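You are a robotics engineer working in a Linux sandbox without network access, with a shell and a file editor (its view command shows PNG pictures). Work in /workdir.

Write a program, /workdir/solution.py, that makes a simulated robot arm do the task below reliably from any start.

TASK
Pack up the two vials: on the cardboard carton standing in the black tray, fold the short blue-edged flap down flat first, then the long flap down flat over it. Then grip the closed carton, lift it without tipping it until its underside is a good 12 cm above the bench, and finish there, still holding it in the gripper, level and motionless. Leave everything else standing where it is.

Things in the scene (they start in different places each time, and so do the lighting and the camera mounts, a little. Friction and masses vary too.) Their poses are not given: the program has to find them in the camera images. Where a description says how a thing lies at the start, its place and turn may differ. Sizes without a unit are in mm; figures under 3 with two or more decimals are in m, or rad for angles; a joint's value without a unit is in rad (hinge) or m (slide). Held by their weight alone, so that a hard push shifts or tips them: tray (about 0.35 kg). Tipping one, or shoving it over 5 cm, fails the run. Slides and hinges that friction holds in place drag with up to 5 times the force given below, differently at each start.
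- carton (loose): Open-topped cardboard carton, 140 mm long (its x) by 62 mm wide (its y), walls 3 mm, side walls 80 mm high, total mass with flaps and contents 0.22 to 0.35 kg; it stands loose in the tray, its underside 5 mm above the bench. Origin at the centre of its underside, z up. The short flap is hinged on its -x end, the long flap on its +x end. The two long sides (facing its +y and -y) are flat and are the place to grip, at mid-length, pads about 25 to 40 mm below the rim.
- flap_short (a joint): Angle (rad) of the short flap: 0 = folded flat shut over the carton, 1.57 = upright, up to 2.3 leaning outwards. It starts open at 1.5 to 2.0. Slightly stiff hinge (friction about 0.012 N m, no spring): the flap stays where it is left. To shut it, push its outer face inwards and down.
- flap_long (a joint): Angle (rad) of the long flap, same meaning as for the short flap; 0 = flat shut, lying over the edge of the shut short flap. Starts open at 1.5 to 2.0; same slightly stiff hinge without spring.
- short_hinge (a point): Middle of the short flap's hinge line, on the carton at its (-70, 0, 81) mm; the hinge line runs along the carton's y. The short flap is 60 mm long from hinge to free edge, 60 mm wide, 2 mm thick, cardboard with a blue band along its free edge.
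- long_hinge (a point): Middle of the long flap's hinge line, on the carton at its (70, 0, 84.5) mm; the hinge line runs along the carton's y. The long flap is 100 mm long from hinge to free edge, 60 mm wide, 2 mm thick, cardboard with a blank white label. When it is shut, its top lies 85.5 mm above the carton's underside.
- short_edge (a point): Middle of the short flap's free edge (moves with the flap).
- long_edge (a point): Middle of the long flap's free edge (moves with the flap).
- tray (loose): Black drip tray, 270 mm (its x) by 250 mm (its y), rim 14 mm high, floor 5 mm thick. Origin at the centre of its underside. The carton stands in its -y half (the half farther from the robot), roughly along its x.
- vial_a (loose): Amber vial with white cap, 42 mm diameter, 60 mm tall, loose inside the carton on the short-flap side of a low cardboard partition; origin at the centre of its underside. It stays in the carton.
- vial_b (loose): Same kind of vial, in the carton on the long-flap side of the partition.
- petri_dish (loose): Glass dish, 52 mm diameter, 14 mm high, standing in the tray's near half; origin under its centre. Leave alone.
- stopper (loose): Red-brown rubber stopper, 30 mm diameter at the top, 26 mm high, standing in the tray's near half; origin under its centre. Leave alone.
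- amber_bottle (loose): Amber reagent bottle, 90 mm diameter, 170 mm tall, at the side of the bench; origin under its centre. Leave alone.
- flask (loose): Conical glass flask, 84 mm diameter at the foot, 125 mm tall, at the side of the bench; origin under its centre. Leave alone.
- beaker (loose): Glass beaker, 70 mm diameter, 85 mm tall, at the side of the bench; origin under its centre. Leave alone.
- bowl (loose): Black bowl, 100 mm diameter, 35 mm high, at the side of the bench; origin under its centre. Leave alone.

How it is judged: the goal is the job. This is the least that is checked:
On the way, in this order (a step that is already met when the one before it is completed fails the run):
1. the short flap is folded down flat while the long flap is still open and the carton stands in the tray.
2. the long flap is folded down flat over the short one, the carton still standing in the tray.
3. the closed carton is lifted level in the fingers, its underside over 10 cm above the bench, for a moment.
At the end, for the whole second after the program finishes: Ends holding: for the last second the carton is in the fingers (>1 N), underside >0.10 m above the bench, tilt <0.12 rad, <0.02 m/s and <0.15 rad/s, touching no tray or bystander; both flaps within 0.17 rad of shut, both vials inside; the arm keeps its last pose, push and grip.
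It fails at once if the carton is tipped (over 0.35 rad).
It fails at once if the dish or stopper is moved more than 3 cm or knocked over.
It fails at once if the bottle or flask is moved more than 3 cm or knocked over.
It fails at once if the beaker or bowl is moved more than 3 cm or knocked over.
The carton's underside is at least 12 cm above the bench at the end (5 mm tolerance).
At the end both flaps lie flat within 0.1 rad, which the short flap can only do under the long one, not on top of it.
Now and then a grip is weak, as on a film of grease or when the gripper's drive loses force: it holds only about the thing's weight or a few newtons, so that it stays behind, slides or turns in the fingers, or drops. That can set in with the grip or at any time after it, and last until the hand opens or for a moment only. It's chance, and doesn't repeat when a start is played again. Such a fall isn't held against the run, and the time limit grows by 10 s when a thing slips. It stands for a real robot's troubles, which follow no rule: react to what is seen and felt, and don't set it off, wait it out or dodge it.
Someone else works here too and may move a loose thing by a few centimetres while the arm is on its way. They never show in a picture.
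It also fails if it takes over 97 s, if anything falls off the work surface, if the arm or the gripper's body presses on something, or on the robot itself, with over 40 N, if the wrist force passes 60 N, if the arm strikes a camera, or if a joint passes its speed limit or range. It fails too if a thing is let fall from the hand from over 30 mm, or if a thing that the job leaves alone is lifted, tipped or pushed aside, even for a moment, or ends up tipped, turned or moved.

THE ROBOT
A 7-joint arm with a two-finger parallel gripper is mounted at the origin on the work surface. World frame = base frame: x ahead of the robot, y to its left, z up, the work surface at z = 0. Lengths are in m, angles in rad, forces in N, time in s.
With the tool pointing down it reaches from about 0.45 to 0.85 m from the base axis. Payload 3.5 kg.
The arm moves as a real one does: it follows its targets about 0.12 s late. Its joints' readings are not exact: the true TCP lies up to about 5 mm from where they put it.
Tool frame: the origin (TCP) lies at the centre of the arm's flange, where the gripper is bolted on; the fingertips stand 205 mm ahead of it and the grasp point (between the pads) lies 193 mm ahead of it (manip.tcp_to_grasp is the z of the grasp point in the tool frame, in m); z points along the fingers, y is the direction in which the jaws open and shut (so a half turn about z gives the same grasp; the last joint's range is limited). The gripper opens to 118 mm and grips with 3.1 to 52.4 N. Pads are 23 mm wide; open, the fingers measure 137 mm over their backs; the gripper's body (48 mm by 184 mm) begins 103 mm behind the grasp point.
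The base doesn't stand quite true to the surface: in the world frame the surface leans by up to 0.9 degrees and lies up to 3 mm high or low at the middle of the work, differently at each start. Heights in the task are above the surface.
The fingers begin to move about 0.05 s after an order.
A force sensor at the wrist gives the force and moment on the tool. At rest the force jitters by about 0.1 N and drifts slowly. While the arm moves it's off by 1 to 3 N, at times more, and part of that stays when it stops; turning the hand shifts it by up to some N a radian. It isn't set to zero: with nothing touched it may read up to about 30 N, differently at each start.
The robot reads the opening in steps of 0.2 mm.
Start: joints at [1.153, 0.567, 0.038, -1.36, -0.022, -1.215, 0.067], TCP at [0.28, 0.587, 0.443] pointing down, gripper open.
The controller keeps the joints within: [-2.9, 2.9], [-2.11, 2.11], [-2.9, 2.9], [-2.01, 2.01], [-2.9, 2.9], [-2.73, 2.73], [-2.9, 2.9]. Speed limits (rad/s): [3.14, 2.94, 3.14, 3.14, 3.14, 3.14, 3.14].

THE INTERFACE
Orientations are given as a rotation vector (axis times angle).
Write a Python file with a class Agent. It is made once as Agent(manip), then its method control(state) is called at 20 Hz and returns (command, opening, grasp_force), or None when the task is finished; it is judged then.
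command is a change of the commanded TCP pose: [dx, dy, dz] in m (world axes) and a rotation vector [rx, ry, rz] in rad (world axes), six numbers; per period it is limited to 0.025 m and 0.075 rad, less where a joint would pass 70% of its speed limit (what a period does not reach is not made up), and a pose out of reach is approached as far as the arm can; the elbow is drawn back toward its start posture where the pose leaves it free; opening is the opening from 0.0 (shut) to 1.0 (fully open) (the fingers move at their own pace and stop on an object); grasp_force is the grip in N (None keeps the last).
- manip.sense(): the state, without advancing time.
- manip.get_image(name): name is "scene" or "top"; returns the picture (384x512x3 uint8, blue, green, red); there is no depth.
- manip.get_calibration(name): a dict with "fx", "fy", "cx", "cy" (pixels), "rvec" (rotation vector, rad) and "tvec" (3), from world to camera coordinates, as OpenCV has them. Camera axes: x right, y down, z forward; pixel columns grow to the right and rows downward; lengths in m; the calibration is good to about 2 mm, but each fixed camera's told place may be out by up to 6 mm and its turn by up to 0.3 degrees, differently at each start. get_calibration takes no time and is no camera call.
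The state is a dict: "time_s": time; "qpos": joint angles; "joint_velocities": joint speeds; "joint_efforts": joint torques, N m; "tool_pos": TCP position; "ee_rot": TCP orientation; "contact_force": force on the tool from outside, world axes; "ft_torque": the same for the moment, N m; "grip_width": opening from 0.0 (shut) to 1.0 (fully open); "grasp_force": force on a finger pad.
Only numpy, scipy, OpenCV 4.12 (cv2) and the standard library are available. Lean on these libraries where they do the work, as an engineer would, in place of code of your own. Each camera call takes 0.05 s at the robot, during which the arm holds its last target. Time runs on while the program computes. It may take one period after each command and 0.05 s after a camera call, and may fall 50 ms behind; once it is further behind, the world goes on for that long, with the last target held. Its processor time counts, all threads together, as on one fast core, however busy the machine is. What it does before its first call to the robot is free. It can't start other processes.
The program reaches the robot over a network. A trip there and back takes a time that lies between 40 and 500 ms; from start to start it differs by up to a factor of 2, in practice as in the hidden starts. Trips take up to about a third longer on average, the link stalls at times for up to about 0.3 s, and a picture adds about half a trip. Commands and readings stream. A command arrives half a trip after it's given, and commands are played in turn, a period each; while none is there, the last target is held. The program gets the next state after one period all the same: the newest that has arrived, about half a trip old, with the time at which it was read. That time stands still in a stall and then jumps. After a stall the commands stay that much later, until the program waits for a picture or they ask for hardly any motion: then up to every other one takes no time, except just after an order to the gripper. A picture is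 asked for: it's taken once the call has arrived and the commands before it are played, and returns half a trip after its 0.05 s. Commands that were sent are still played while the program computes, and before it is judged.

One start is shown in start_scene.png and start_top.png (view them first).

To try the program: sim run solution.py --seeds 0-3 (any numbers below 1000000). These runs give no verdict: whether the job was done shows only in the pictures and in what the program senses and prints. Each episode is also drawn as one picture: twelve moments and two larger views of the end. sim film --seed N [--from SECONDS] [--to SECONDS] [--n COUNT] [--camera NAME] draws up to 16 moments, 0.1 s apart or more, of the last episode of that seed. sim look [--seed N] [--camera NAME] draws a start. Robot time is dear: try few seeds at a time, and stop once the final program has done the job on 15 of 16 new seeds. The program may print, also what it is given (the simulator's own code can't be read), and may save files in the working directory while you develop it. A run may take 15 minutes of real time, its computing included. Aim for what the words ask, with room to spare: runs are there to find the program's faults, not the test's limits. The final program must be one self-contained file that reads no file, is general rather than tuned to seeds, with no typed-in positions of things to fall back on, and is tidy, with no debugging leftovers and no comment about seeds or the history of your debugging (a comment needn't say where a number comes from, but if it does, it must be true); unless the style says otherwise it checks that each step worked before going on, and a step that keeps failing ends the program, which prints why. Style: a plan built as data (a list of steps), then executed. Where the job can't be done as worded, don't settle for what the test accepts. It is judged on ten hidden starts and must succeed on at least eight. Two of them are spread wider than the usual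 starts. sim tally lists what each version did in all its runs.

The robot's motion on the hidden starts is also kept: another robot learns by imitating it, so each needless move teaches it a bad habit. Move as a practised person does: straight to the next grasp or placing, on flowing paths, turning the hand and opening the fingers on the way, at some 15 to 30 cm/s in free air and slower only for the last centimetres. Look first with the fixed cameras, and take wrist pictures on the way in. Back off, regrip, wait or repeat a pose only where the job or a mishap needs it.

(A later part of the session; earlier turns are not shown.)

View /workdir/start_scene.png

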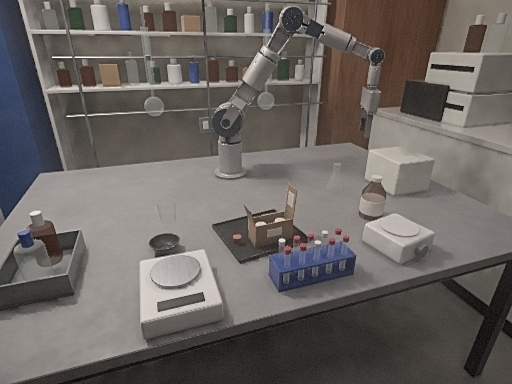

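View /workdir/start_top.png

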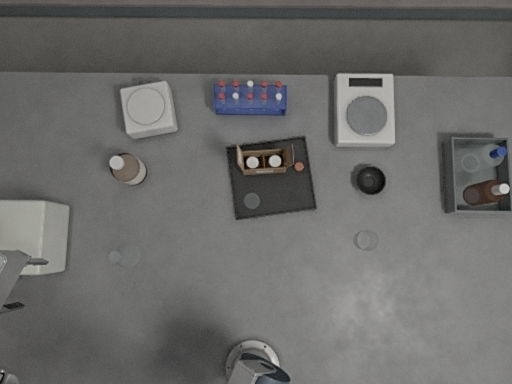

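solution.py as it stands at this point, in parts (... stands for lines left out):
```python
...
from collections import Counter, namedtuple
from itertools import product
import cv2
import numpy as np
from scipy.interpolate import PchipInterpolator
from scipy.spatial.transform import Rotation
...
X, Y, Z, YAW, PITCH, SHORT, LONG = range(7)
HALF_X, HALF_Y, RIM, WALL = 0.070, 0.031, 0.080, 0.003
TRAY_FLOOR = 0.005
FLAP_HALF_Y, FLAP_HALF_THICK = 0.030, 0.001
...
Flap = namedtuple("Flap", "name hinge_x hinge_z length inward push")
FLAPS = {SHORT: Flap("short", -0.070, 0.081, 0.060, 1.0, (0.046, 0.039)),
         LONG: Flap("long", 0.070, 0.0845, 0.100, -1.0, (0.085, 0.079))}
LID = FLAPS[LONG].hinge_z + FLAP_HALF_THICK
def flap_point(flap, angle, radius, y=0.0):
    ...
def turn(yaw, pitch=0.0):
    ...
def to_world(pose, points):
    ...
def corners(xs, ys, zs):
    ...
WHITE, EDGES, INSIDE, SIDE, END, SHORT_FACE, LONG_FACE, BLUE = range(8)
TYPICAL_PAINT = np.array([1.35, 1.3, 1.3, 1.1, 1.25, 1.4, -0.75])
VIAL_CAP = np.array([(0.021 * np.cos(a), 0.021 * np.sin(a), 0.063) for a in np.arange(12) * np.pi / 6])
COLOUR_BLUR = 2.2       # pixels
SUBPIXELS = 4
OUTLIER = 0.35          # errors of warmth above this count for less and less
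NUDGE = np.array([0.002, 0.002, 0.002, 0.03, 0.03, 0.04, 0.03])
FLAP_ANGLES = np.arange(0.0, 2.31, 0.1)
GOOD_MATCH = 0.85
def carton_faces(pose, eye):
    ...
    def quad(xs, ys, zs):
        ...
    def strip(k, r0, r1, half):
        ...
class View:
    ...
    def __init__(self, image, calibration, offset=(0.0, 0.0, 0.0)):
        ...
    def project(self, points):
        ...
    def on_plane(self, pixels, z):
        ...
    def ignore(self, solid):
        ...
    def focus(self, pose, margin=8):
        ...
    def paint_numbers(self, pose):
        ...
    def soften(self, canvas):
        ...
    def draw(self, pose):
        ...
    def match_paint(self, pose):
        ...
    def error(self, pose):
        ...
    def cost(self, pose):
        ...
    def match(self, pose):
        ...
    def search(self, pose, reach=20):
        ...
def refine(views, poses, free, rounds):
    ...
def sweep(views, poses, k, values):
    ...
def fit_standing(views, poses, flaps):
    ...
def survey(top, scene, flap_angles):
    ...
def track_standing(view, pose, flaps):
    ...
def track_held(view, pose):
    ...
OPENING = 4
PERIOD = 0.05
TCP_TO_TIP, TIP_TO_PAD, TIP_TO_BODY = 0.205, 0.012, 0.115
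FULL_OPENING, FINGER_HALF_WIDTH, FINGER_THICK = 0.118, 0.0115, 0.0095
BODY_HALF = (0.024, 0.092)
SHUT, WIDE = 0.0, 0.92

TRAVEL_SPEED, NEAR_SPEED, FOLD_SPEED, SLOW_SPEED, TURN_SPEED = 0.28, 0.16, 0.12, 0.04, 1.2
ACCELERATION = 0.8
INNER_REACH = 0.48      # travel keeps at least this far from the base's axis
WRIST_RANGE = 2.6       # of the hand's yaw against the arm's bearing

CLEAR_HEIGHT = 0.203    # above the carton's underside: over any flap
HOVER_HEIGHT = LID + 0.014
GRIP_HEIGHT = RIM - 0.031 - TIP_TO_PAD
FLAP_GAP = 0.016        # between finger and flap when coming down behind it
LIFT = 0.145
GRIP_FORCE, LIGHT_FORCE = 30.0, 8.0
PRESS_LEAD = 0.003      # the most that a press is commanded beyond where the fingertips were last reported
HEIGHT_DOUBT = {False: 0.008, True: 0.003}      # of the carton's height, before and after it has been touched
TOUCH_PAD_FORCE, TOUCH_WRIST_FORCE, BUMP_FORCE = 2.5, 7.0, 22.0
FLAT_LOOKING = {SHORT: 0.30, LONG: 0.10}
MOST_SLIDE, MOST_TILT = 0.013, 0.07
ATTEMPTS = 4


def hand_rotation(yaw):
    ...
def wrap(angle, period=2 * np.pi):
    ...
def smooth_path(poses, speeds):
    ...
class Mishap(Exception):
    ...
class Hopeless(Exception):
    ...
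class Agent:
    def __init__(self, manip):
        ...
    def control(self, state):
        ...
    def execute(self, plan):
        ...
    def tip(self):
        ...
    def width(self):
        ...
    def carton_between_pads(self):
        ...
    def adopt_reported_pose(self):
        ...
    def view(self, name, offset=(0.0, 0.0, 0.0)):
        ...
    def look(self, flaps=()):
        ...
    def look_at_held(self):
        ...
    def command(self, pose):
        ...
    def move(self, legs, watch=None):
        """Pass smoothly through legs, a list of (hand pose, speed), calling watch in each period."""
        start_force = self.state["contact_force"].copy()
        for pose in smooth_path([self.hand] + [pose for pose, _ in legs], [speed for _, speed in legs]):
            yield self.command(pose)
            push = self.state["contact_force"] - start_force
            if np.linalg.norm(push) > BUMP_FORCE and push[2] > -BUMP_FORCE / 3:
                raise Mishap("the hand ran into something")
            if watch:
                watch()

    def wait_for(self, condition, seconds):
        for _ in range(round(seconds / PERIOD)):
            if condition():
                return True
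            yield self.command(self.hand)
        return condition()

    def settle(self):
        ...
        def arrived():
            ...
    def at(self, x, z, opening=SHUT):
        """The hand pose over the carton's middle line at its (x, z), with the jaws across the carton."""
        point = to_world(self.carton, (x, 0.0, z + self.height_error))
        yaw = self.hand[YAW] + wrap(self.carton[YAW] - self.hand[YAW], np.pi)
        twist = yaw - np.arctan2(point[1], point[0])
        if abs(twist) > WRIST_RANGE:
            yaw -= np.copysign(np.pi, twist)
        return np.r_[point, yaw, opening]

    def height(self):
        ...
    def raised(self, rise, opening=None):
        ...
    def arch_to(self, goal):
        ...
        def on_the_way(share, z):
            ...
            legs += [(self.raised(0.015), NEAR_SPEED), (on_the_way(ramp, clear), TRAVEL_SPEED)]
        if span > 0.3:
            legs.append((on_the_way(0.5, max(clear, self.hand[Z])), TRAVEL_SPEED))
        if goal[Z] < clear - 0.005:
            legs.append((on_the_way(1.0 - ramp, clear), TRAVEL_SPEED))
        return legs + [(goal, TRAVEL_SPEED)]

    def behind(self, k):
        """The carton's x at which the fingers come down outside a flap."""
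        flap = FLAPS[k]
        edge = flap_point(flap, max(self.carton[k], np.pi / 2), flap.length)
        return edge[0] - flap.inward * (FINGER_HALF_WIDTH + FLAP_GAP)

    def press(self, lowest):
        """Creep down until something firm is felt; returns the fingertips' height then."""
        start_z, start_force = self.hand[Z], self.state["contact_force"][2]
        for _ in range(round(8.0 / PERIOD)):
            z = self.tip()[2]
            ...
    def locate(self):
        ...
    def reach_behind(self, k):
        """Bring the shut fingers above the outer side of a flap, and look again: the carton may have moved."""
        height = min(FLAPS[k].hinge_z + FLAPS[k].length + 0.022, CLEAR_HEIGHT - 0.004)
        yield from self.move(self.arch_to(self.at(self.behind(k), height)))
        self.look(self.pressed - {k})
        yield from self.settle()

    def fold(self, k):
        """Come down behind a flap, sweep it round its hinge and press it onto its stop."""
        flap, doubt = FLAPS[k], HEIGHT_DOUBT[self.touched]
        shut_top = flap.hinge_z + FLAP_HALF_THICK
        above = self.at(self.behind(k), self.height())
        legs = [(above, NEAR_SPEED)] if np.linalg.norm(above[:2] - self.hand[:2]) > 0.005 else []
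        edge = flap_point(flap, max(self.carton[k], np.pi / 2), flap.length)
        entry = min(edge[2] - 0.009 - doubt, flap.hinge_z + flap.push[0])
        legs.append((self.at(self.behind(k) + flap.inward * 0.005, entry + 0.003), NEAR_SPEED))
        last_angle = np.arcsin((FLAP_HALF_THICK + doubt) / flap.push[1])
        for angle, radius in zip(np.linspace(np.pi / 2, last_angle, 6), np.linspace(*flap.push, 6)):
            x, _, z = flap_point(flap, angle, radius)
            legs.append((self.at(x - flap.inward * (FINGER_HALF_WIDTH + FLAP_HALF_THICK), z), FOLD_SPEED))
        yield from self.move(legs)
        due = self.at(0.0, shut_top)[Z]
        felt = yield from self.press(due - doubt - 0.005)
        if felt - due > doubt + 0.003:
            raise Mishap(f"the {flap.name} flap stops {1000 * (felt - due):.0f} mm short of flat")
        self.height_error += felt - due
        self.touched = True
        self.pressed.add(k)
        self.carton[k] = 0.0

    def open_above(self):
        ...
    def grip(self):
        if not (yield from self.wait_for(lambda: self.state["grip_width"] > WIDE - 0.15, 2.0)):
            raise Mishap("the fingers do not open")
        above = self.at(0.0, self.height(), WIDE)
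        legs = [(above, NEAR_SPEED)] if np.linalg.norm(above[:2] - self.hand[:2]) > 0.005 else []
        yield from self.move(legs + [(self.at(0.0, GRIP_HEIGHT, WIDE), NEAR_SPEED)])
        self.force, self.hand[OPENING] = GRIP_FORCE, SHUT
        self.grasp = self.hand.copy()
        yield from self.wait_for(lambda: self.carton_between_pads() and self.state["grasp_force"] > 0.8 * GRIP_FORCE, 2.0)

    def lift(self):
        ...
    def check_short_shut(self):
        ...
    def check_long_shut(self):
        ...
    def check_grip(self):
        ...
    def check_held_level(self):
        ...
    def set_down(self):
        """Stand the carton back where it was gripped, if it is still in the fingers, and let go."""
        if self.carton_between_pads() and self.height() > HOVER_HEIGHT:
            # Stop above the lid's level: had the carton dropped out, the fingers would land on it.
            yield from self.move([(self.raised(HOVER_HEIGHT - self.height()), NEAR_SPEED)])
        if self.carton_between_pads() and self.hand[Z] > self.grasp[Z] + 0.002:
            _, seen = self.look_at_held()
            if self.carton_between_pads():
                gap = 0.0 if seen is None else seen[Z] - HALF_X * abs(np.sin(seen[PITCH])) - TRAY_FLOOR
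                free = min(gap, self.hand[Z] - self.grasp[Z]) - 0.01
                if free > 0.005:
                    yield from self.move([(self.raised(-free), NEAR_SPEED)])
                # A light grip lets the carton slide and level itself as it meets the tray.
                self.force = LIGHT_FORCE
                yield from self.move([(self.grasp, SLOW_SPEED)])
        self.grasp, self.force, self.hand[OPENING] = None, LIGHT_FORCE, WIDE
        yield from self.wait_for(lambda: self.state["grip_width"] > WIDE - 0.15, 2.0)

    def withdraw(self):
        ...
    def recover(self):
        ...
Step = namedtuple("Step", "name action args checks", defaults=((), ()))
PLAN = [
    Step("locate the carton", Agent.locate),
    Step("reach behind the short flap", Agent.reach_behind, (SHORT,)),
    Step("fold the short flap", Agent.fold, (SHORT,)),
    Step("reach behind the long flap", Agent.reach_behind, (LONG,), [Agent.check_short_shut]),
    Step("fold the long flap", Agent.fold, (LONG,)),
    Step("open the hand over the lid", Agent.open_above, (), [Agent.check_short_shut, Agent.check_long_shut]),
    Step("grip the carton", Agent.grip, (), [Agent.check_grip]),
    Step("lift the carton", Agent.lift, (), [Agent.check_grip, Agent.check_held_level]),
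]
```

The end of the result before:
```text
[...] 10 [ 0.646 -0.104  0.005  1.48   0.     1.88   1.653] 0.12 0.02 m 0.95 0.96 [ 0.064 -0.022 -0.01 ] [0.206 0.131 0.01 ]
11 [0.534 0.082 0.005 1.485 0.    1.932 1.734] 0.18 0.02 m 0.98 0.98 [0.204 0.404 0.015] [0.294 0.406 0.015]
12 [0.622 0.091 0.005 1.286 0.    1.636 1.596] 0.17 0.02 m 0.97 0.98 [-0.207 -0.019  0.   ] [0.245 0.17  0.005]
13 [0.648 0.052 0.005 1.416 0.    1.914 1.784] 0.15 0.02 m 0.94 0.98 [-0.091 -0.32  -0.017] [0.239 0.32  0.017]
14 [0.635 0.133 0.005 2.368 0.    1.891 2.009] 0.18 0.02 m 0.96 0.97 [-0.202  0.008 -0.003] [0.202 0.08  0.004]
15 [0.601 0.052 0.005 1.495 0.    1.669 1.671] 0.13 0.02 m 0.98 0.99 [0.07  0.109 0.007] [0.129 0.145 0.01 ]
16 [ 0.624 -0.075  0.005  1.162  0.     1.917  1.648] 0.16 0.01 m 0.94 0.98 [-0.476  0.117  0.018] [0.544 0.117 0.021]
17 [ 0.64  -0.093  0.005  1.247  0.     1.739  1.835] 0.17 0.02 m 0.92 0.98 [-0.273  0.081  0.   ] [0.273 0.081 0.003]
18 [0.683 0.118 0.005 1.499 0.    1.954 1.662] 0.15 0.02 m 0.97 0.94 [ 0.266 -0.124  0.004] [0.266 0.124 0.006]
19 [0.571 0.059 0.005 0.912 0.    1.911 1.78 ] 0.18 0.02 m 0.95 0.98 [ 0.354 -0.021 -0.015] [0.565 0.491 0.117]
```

```bash
cd /workdir; python3 - <<'E'
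s=open('solution.py').read()
def rep(a,b):
    global s
    assert s.count(a)==1,a
    s=s.replace(a,b)
rep('''        start_force = self.state["contact_force"].copy()
        for pose in smooth_path([self.hand] + [pose for pose, _ in legs], [speed for _, speed in legs]):
            yield self.command(pose)
            push = self.state["contact_force"] - start_force
            if np.linalg.norm(push) > BUMP_FORCE and push[2] > -BUMP_FORCE / 3:
                raise Mishap("the hand ran into something")
            if watch:
                watch()
''','''        for pose in smooth_path([self.hand] + [pose for pose, _ in legs], [speed for _, speed in legs]):
            yield self.command(pose)
            if watch:
                watch()

    def move_warily(self, legs):
        """Move, but stop if the wrist feels more than a flap's or a light grip's drag."""
        start_force = self.state["contact_force"].copy()

        def check_free():
            if np.linalg.norm(self.state["contact_force"] - start_force) > BUMP_FORCE:
                raise Mishap("the hand ran into something")

        yield from self.move(legs, check_free)
''')
rep('''        yaw = self.hand[YAW] + wrap(self.carton[YAW] - self.hand[YAW], np.pi)
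        twist = yaw - np.arctan2(point[1], point[0])
        if abs(twist) > WRIST_RANGE:
            yaw -= np.copysign(np.pi, twist)
        return np.r_[point, yaw, opening]
''','''        return np.r_[point, self.hand[YAW] + wrap(self.carton[YAW] - self.hand[YAW], np.pi), opening]
''')
rep('''        yield from self.move(self.arch_to(self.at(self.behind(k), height)))
''','''        goal = self.at(self.behind(k), height)
        twist = goal[YAW] - np.arctan2(goal[Y], goal[X])
        if k == SHORT and abs(twist) > WRIST_RANGE:
            goal[YAW] -= np.copysign(np.pi, twist)
        yield from self.move(self.arch_to(goal))
''')
rep("WRIST_RANGE = 2.6","WRIST_RANGE = 2.5")
rep('''    def behind(self, k):
        """The carton's x at which the fingers come down outside a flap."""
        flap = FLAPS[k]
        edge = flap_point(flap, max(self.carton[k], np.pi / 2), flap.length)
        return edge[0] - flap.inward * (FINGER_HALF_WIDTH + FLAP_GAP)
''','''    def outermost_edge(self, k):
        """A flap's free edge, were the flap to lean out as far as it may for all that was seen."""
        return flap_point(FLAPS[k], max(self.carton[k] + ANGLE_DOUBT[k], np.pi / 2), FLAPS[k].length)

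    def behind(self, k):
        """The carton's x at which the fingers come down outside a flap."""
        return self.outermost_edge(k)[0] - FLAPS[k].inward * (FINGER_HALF_WIDTH + FLAP_GAP)
''')
rep('''        edge = flap_point(flap, max(self.carton[k], np.pi / 2), flap.length)
        entry = min(edge[2] - 0.009''','''        entry = min(self.outermost_edge(k)[2] - 0.009''')
rep("TOUCH_PAD_FORCE, TOUCH_WRIST","ANGLE_DOUBT = {SHORT: 0.15, LONG: 0.03}\nTOUCH_PAD_FORCE, TOUCH_WRIST")
rep('''        yield from self.move(legs)
        due''','''        yield from self.move_warily(legs)
        due''')
rep("self.move(legs + [(self.at(0.0, GRIP_HEIGHT","self.move_warily(legs + [(self.at(0.0, GRIP_HEIGHT")
rep("self.move([(self.grasp, SLOW","self.move_warily([(self.grasp, SLOW")
open('solution.py','w').write(s)
E
cat > dev_tail.py <<'E'

import pickle,time
np.set_printoptions(precision=3,suppress=True,linewidth=200)
_A=Agent
class _M:
    def __init__(s,m,a): s.m=m;s.a=a
    def get_image(s,n):
        im=s.m.get_image(n);s.a.pics.append((n,im,s.m.get_calibration(n),s.m.sense(),s.a.hand.copy(),None if s.a.carton is None else s.a.carton.copy(),s.a.scene_offset,s.a.height_error));return im
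    def __getattr__(s,k): return getattr(s.m,k)
_ts,_th=track_standing,track_held
def track_standing(v,p,f):
    r=_ts(v,p,f);print('  look d',((r-p)[:2]*1e3).round(1),'yaw %.3f'%(r-p)[3],r[5:],'m %.2f'%v.match(r));return r
def track_held(v,p):
    r=_th(v,p);print('  held d',((r-p)[:3]*1e3).round(1),r[4:],'m %.2f'%v.match(r));return r
class Agent(_A):
    def __init__(s,m):
        s.pics=[];s.log=[];super().__init__(_M(m,s));s.he=0;s.shown=False
    def control(s,st):
        r=super().control(st)
        if s.carton is not None and not s.shown: s.shown=True;print('  carton',s.carton,s.scene_offset)
        if s.height_error!=s.he: print('  t %.1f height err %.1f'%(st['time_s'],s.height_error*1e3));s.he=s.height_error
        s.log.append((st,s.hand.copy(),s.force))
        if r is None: pickle.dump(dict(log=s.log,pics=s.pics),open('data/last.pkl','wb'))
        return r
E
cat > dev.sh <<'E'
cat solution.py dev_tail.py $EXTRA > dev.py
for s in "$@"; do sim run dev.py --seeds $s | grep -v -e '^1 run' -e 'printed:' | sed 's/(forces smoothed.*limit)//'; mv data/last.pkl data/r$s.pkl; done
E
bash dev.sh 8 14 18 11
```

```text
seed 8: ran (16.0 s, 0.2 s of it while the program computed)
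  peaks : {'wrist_N': 14.2, 'joint_speed': 0.22}
      carton [0.631 0.24  0.005 1.592 0.    1.64  1.57 ] [-0.014  0.006  0.   ]
      look d [ 0.  -0.2] yaw 0.001 [1.64 1.57] m 0.96
      t 7.0 height err -2.1
      look d [-0.6 -0.3] yaw -0.008 [0.054 1.57 ] m 0.96
      t 11.1 height err -2.4
      look d [-4.2  2. ] yaw 0.007 [ 0.011 -0.007] m 0.98
      held d [ 0.   5.6 -2.4] [ 0.018  0.011 -0.011] m 0.96
    Holding the carton 148 mm above the bench, tilted 0.02 rad, its long flap at -0.01 rad.
seed 8 drawn, picture: /workdir/pics/film_24_8.png
seed 14: ran (15.94 s, 0.13 s of it while the program computed)
  peaks : {'wrist_N': 13.38, 'joint_speed': 0.31}
      carton [0.635 0.133 0.005 2.368 0.    1.879 2.015] [ 0.004 -0.     0.   ]
      look d [ 1.5 -0.8] yaw -0.002 [1.879 2.015] m 0.98
      t 6.7 height err -0.7
      look d [-0.7  0.7] yaw 0.000 [0.004 2.015] m 0.98
      t 11.2 height err -1.2
      look d [ 2.2 -3.3] yaw 0.023 [-0.001 -0.002] m 0.98
      held d [0.  5.1 0.7] [-0.026 -0.001 -0.019] m 0.99
    Holding the carton 151 mm above the bench, tilted -0.03 rad, its long flap at -0.02 rad.
seed 14 drawn, picture: /workdir/pics/film_25_14.png
seed 18: ran (15.67 s, 0.4 s of it while the program computed)
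  peaks : {'wrist_N': 13.03, 'joint_speed': 0.21}
      carton [0.683 0.118 0.005 1.5   0.    1.972 1.662] [ 0.001 -0.002  0.   ]
      look d [ 0.3 -0.3] yaw -0.007 [1.972 1.662] m 0.93
      t 6.8 height err 3.3
      look d [-0.2 -0.6] yaw -0.027 [0.016 1.662] m 0.94
      t 10.8 height err 3.4
      look d [-0.3 -1.5] yaw 0.028 [0.017 0.005] m 0.95
      held d [ 0.   2.7 -0.2] [-0.021  0.017 -0.011] m 0.98
    Holding the carton 150 mm above the bench, tilted -0.02 rad, its long flap at -0.01 rad.
seed 18 drawn, picture: /workdir/pics/film_26_18.png
seed 11: ran (16.8 s, 0.14 s of it while the program computed)
  peaks : {'wrist_N': 16.71, 'joint_speed': 0.25}
      carton [0.534 0.082 0.005 1.487 0.    1.935 1.735] [-0.006  0.004  0.   ]
      look d [ 1.  -0.5] yaw 0.013 [1.935 1.735] m 0.97
      t 7.5 height err -3.5
      look d [ 0.3 -0.3] yaw -0.003 [0.041 1.735] m 0.98
      t 11.8 height err -4.0
      look d [-0.8 -0.2] yaw 0.012 [ 0.036 -0.009] m 0.98
      held d [ 0.  -1.1  1.8] [-0.02   0.036 -0.01 ] m 0.99
    Holding the carton 152 mm above the bench, tilted -0.02 rad, its long flap at -0.01 rad.
seed 11 drawn, picture: /workdir/pics/film_27_11.png
```

View /workdir/pics/film_25_14.png

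```bash
cd /workdir; cat > plot.py <<'E'
import pickle,sys,cv2,numpy as np
from solution import *
rows=[]
for s in sys.argv[1:]:
    d=pickle.load(open(f'data/r{s}.pkl','rb'));L=d['log'];c=[p[5] for p in d['pics'] if p[5] is not None][0]
    t=np.array([l[0]['time_s'] for l in L]);P=np.array([l[0]['tool_pos'] for l in L])-[0,0,.205]
    q=(P-c[:3])@turn(c[3]);im=np.full((330,1900,3),255,np.uint8)
    f=lambda x,z:np.c_[250+np.array(x)*1400,325-np.array(z)*1300].astype(np.int32)
    cv2.polylines(im,[f([-.07,-.07,.07,.07],[.08,0,0,.08])],False,(0,90,160),2)
    for k,F in FLAPS.items():
        e=flap_point(F,c[k],F.length);cv2.polylines(im,[f([F.hinge_x,e[0]],[F.hinge_z,e[2]])],False,(0,90,160),2)
    for p in f(q[:,0],q[:,2]):
        if p[0]<520:cv2.circle(im,tuple(p.tolist()),1,(255,0,0),-1)
    v=np.r_[0,np.linalg.norm(np.diff(P,axis=0),axis=1)/np.maximum(np.diff(t),.04)]
    F=np.array([l[0]['contact_force'] for l in L]);F-=F[0]
    for y,col in((v*800,(255,0,0)),(F[:,2]*8,(0,0,255)),(np.array([l[0]['grasp_force'] for l in L])*8,(0,160,0)),(np.array([l[0]['grip_width'] for l in L])*200,(120,120,120))):
        cv2.polylines(im,[np.c_[540+t*1350/max(t[-1],18),290-y].astype(np.int32)],False,col,1)
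    for k in range(int(t[-1])+1):cv2.putText(im,str(k),(int(540+k*1350/max(t[-1],18)),325),0,.4,0)
    cv2.putText(im,s,(5,20),0,.7,0,2);rows.append(im)
cv2.imwrite('pics/plot.png',np.vstack(rows))
E
cat > crops.py <<'E'
import pickle,sys,cv2,numpy as np
from solution import *
T=[]
for s in sys.argv[1:]:
    d=pickle.load(open(f'data/r{s}.pkl','rb'));c=[p[5] for p in d['pics'] if p[5] is not None][0]
    for n,im,cal,st,*_ in d['pics'][2:]:
        u=View(im,cal).project(c[:3]+[0,0,.12]).astype(int)
        o=cv2.resize(im[u[1]-50:u[1]+50,u[0]-50:u[0]+50],None,fx=4,fy=4,interpolation=cv2.INTER_CUBIC)
        cv2.putText(o,'%s %.1f'%(s,st['time_s']),(5,20),0,.7,(0,255,255),2);T.append(o)
T+=[T[0]*0]*(-len(T)%4)
cv2.imwrite('pics/crops.png',np.vstack([np.hstack(T[i:i+4]) for i in range(0,len(T),4)]))
E
python3 plot.py 8 14 18 11; python3 crops.py 8 14 18 11
```

View /workdir/pics/plot.png

View /workdir/pics/crops.png

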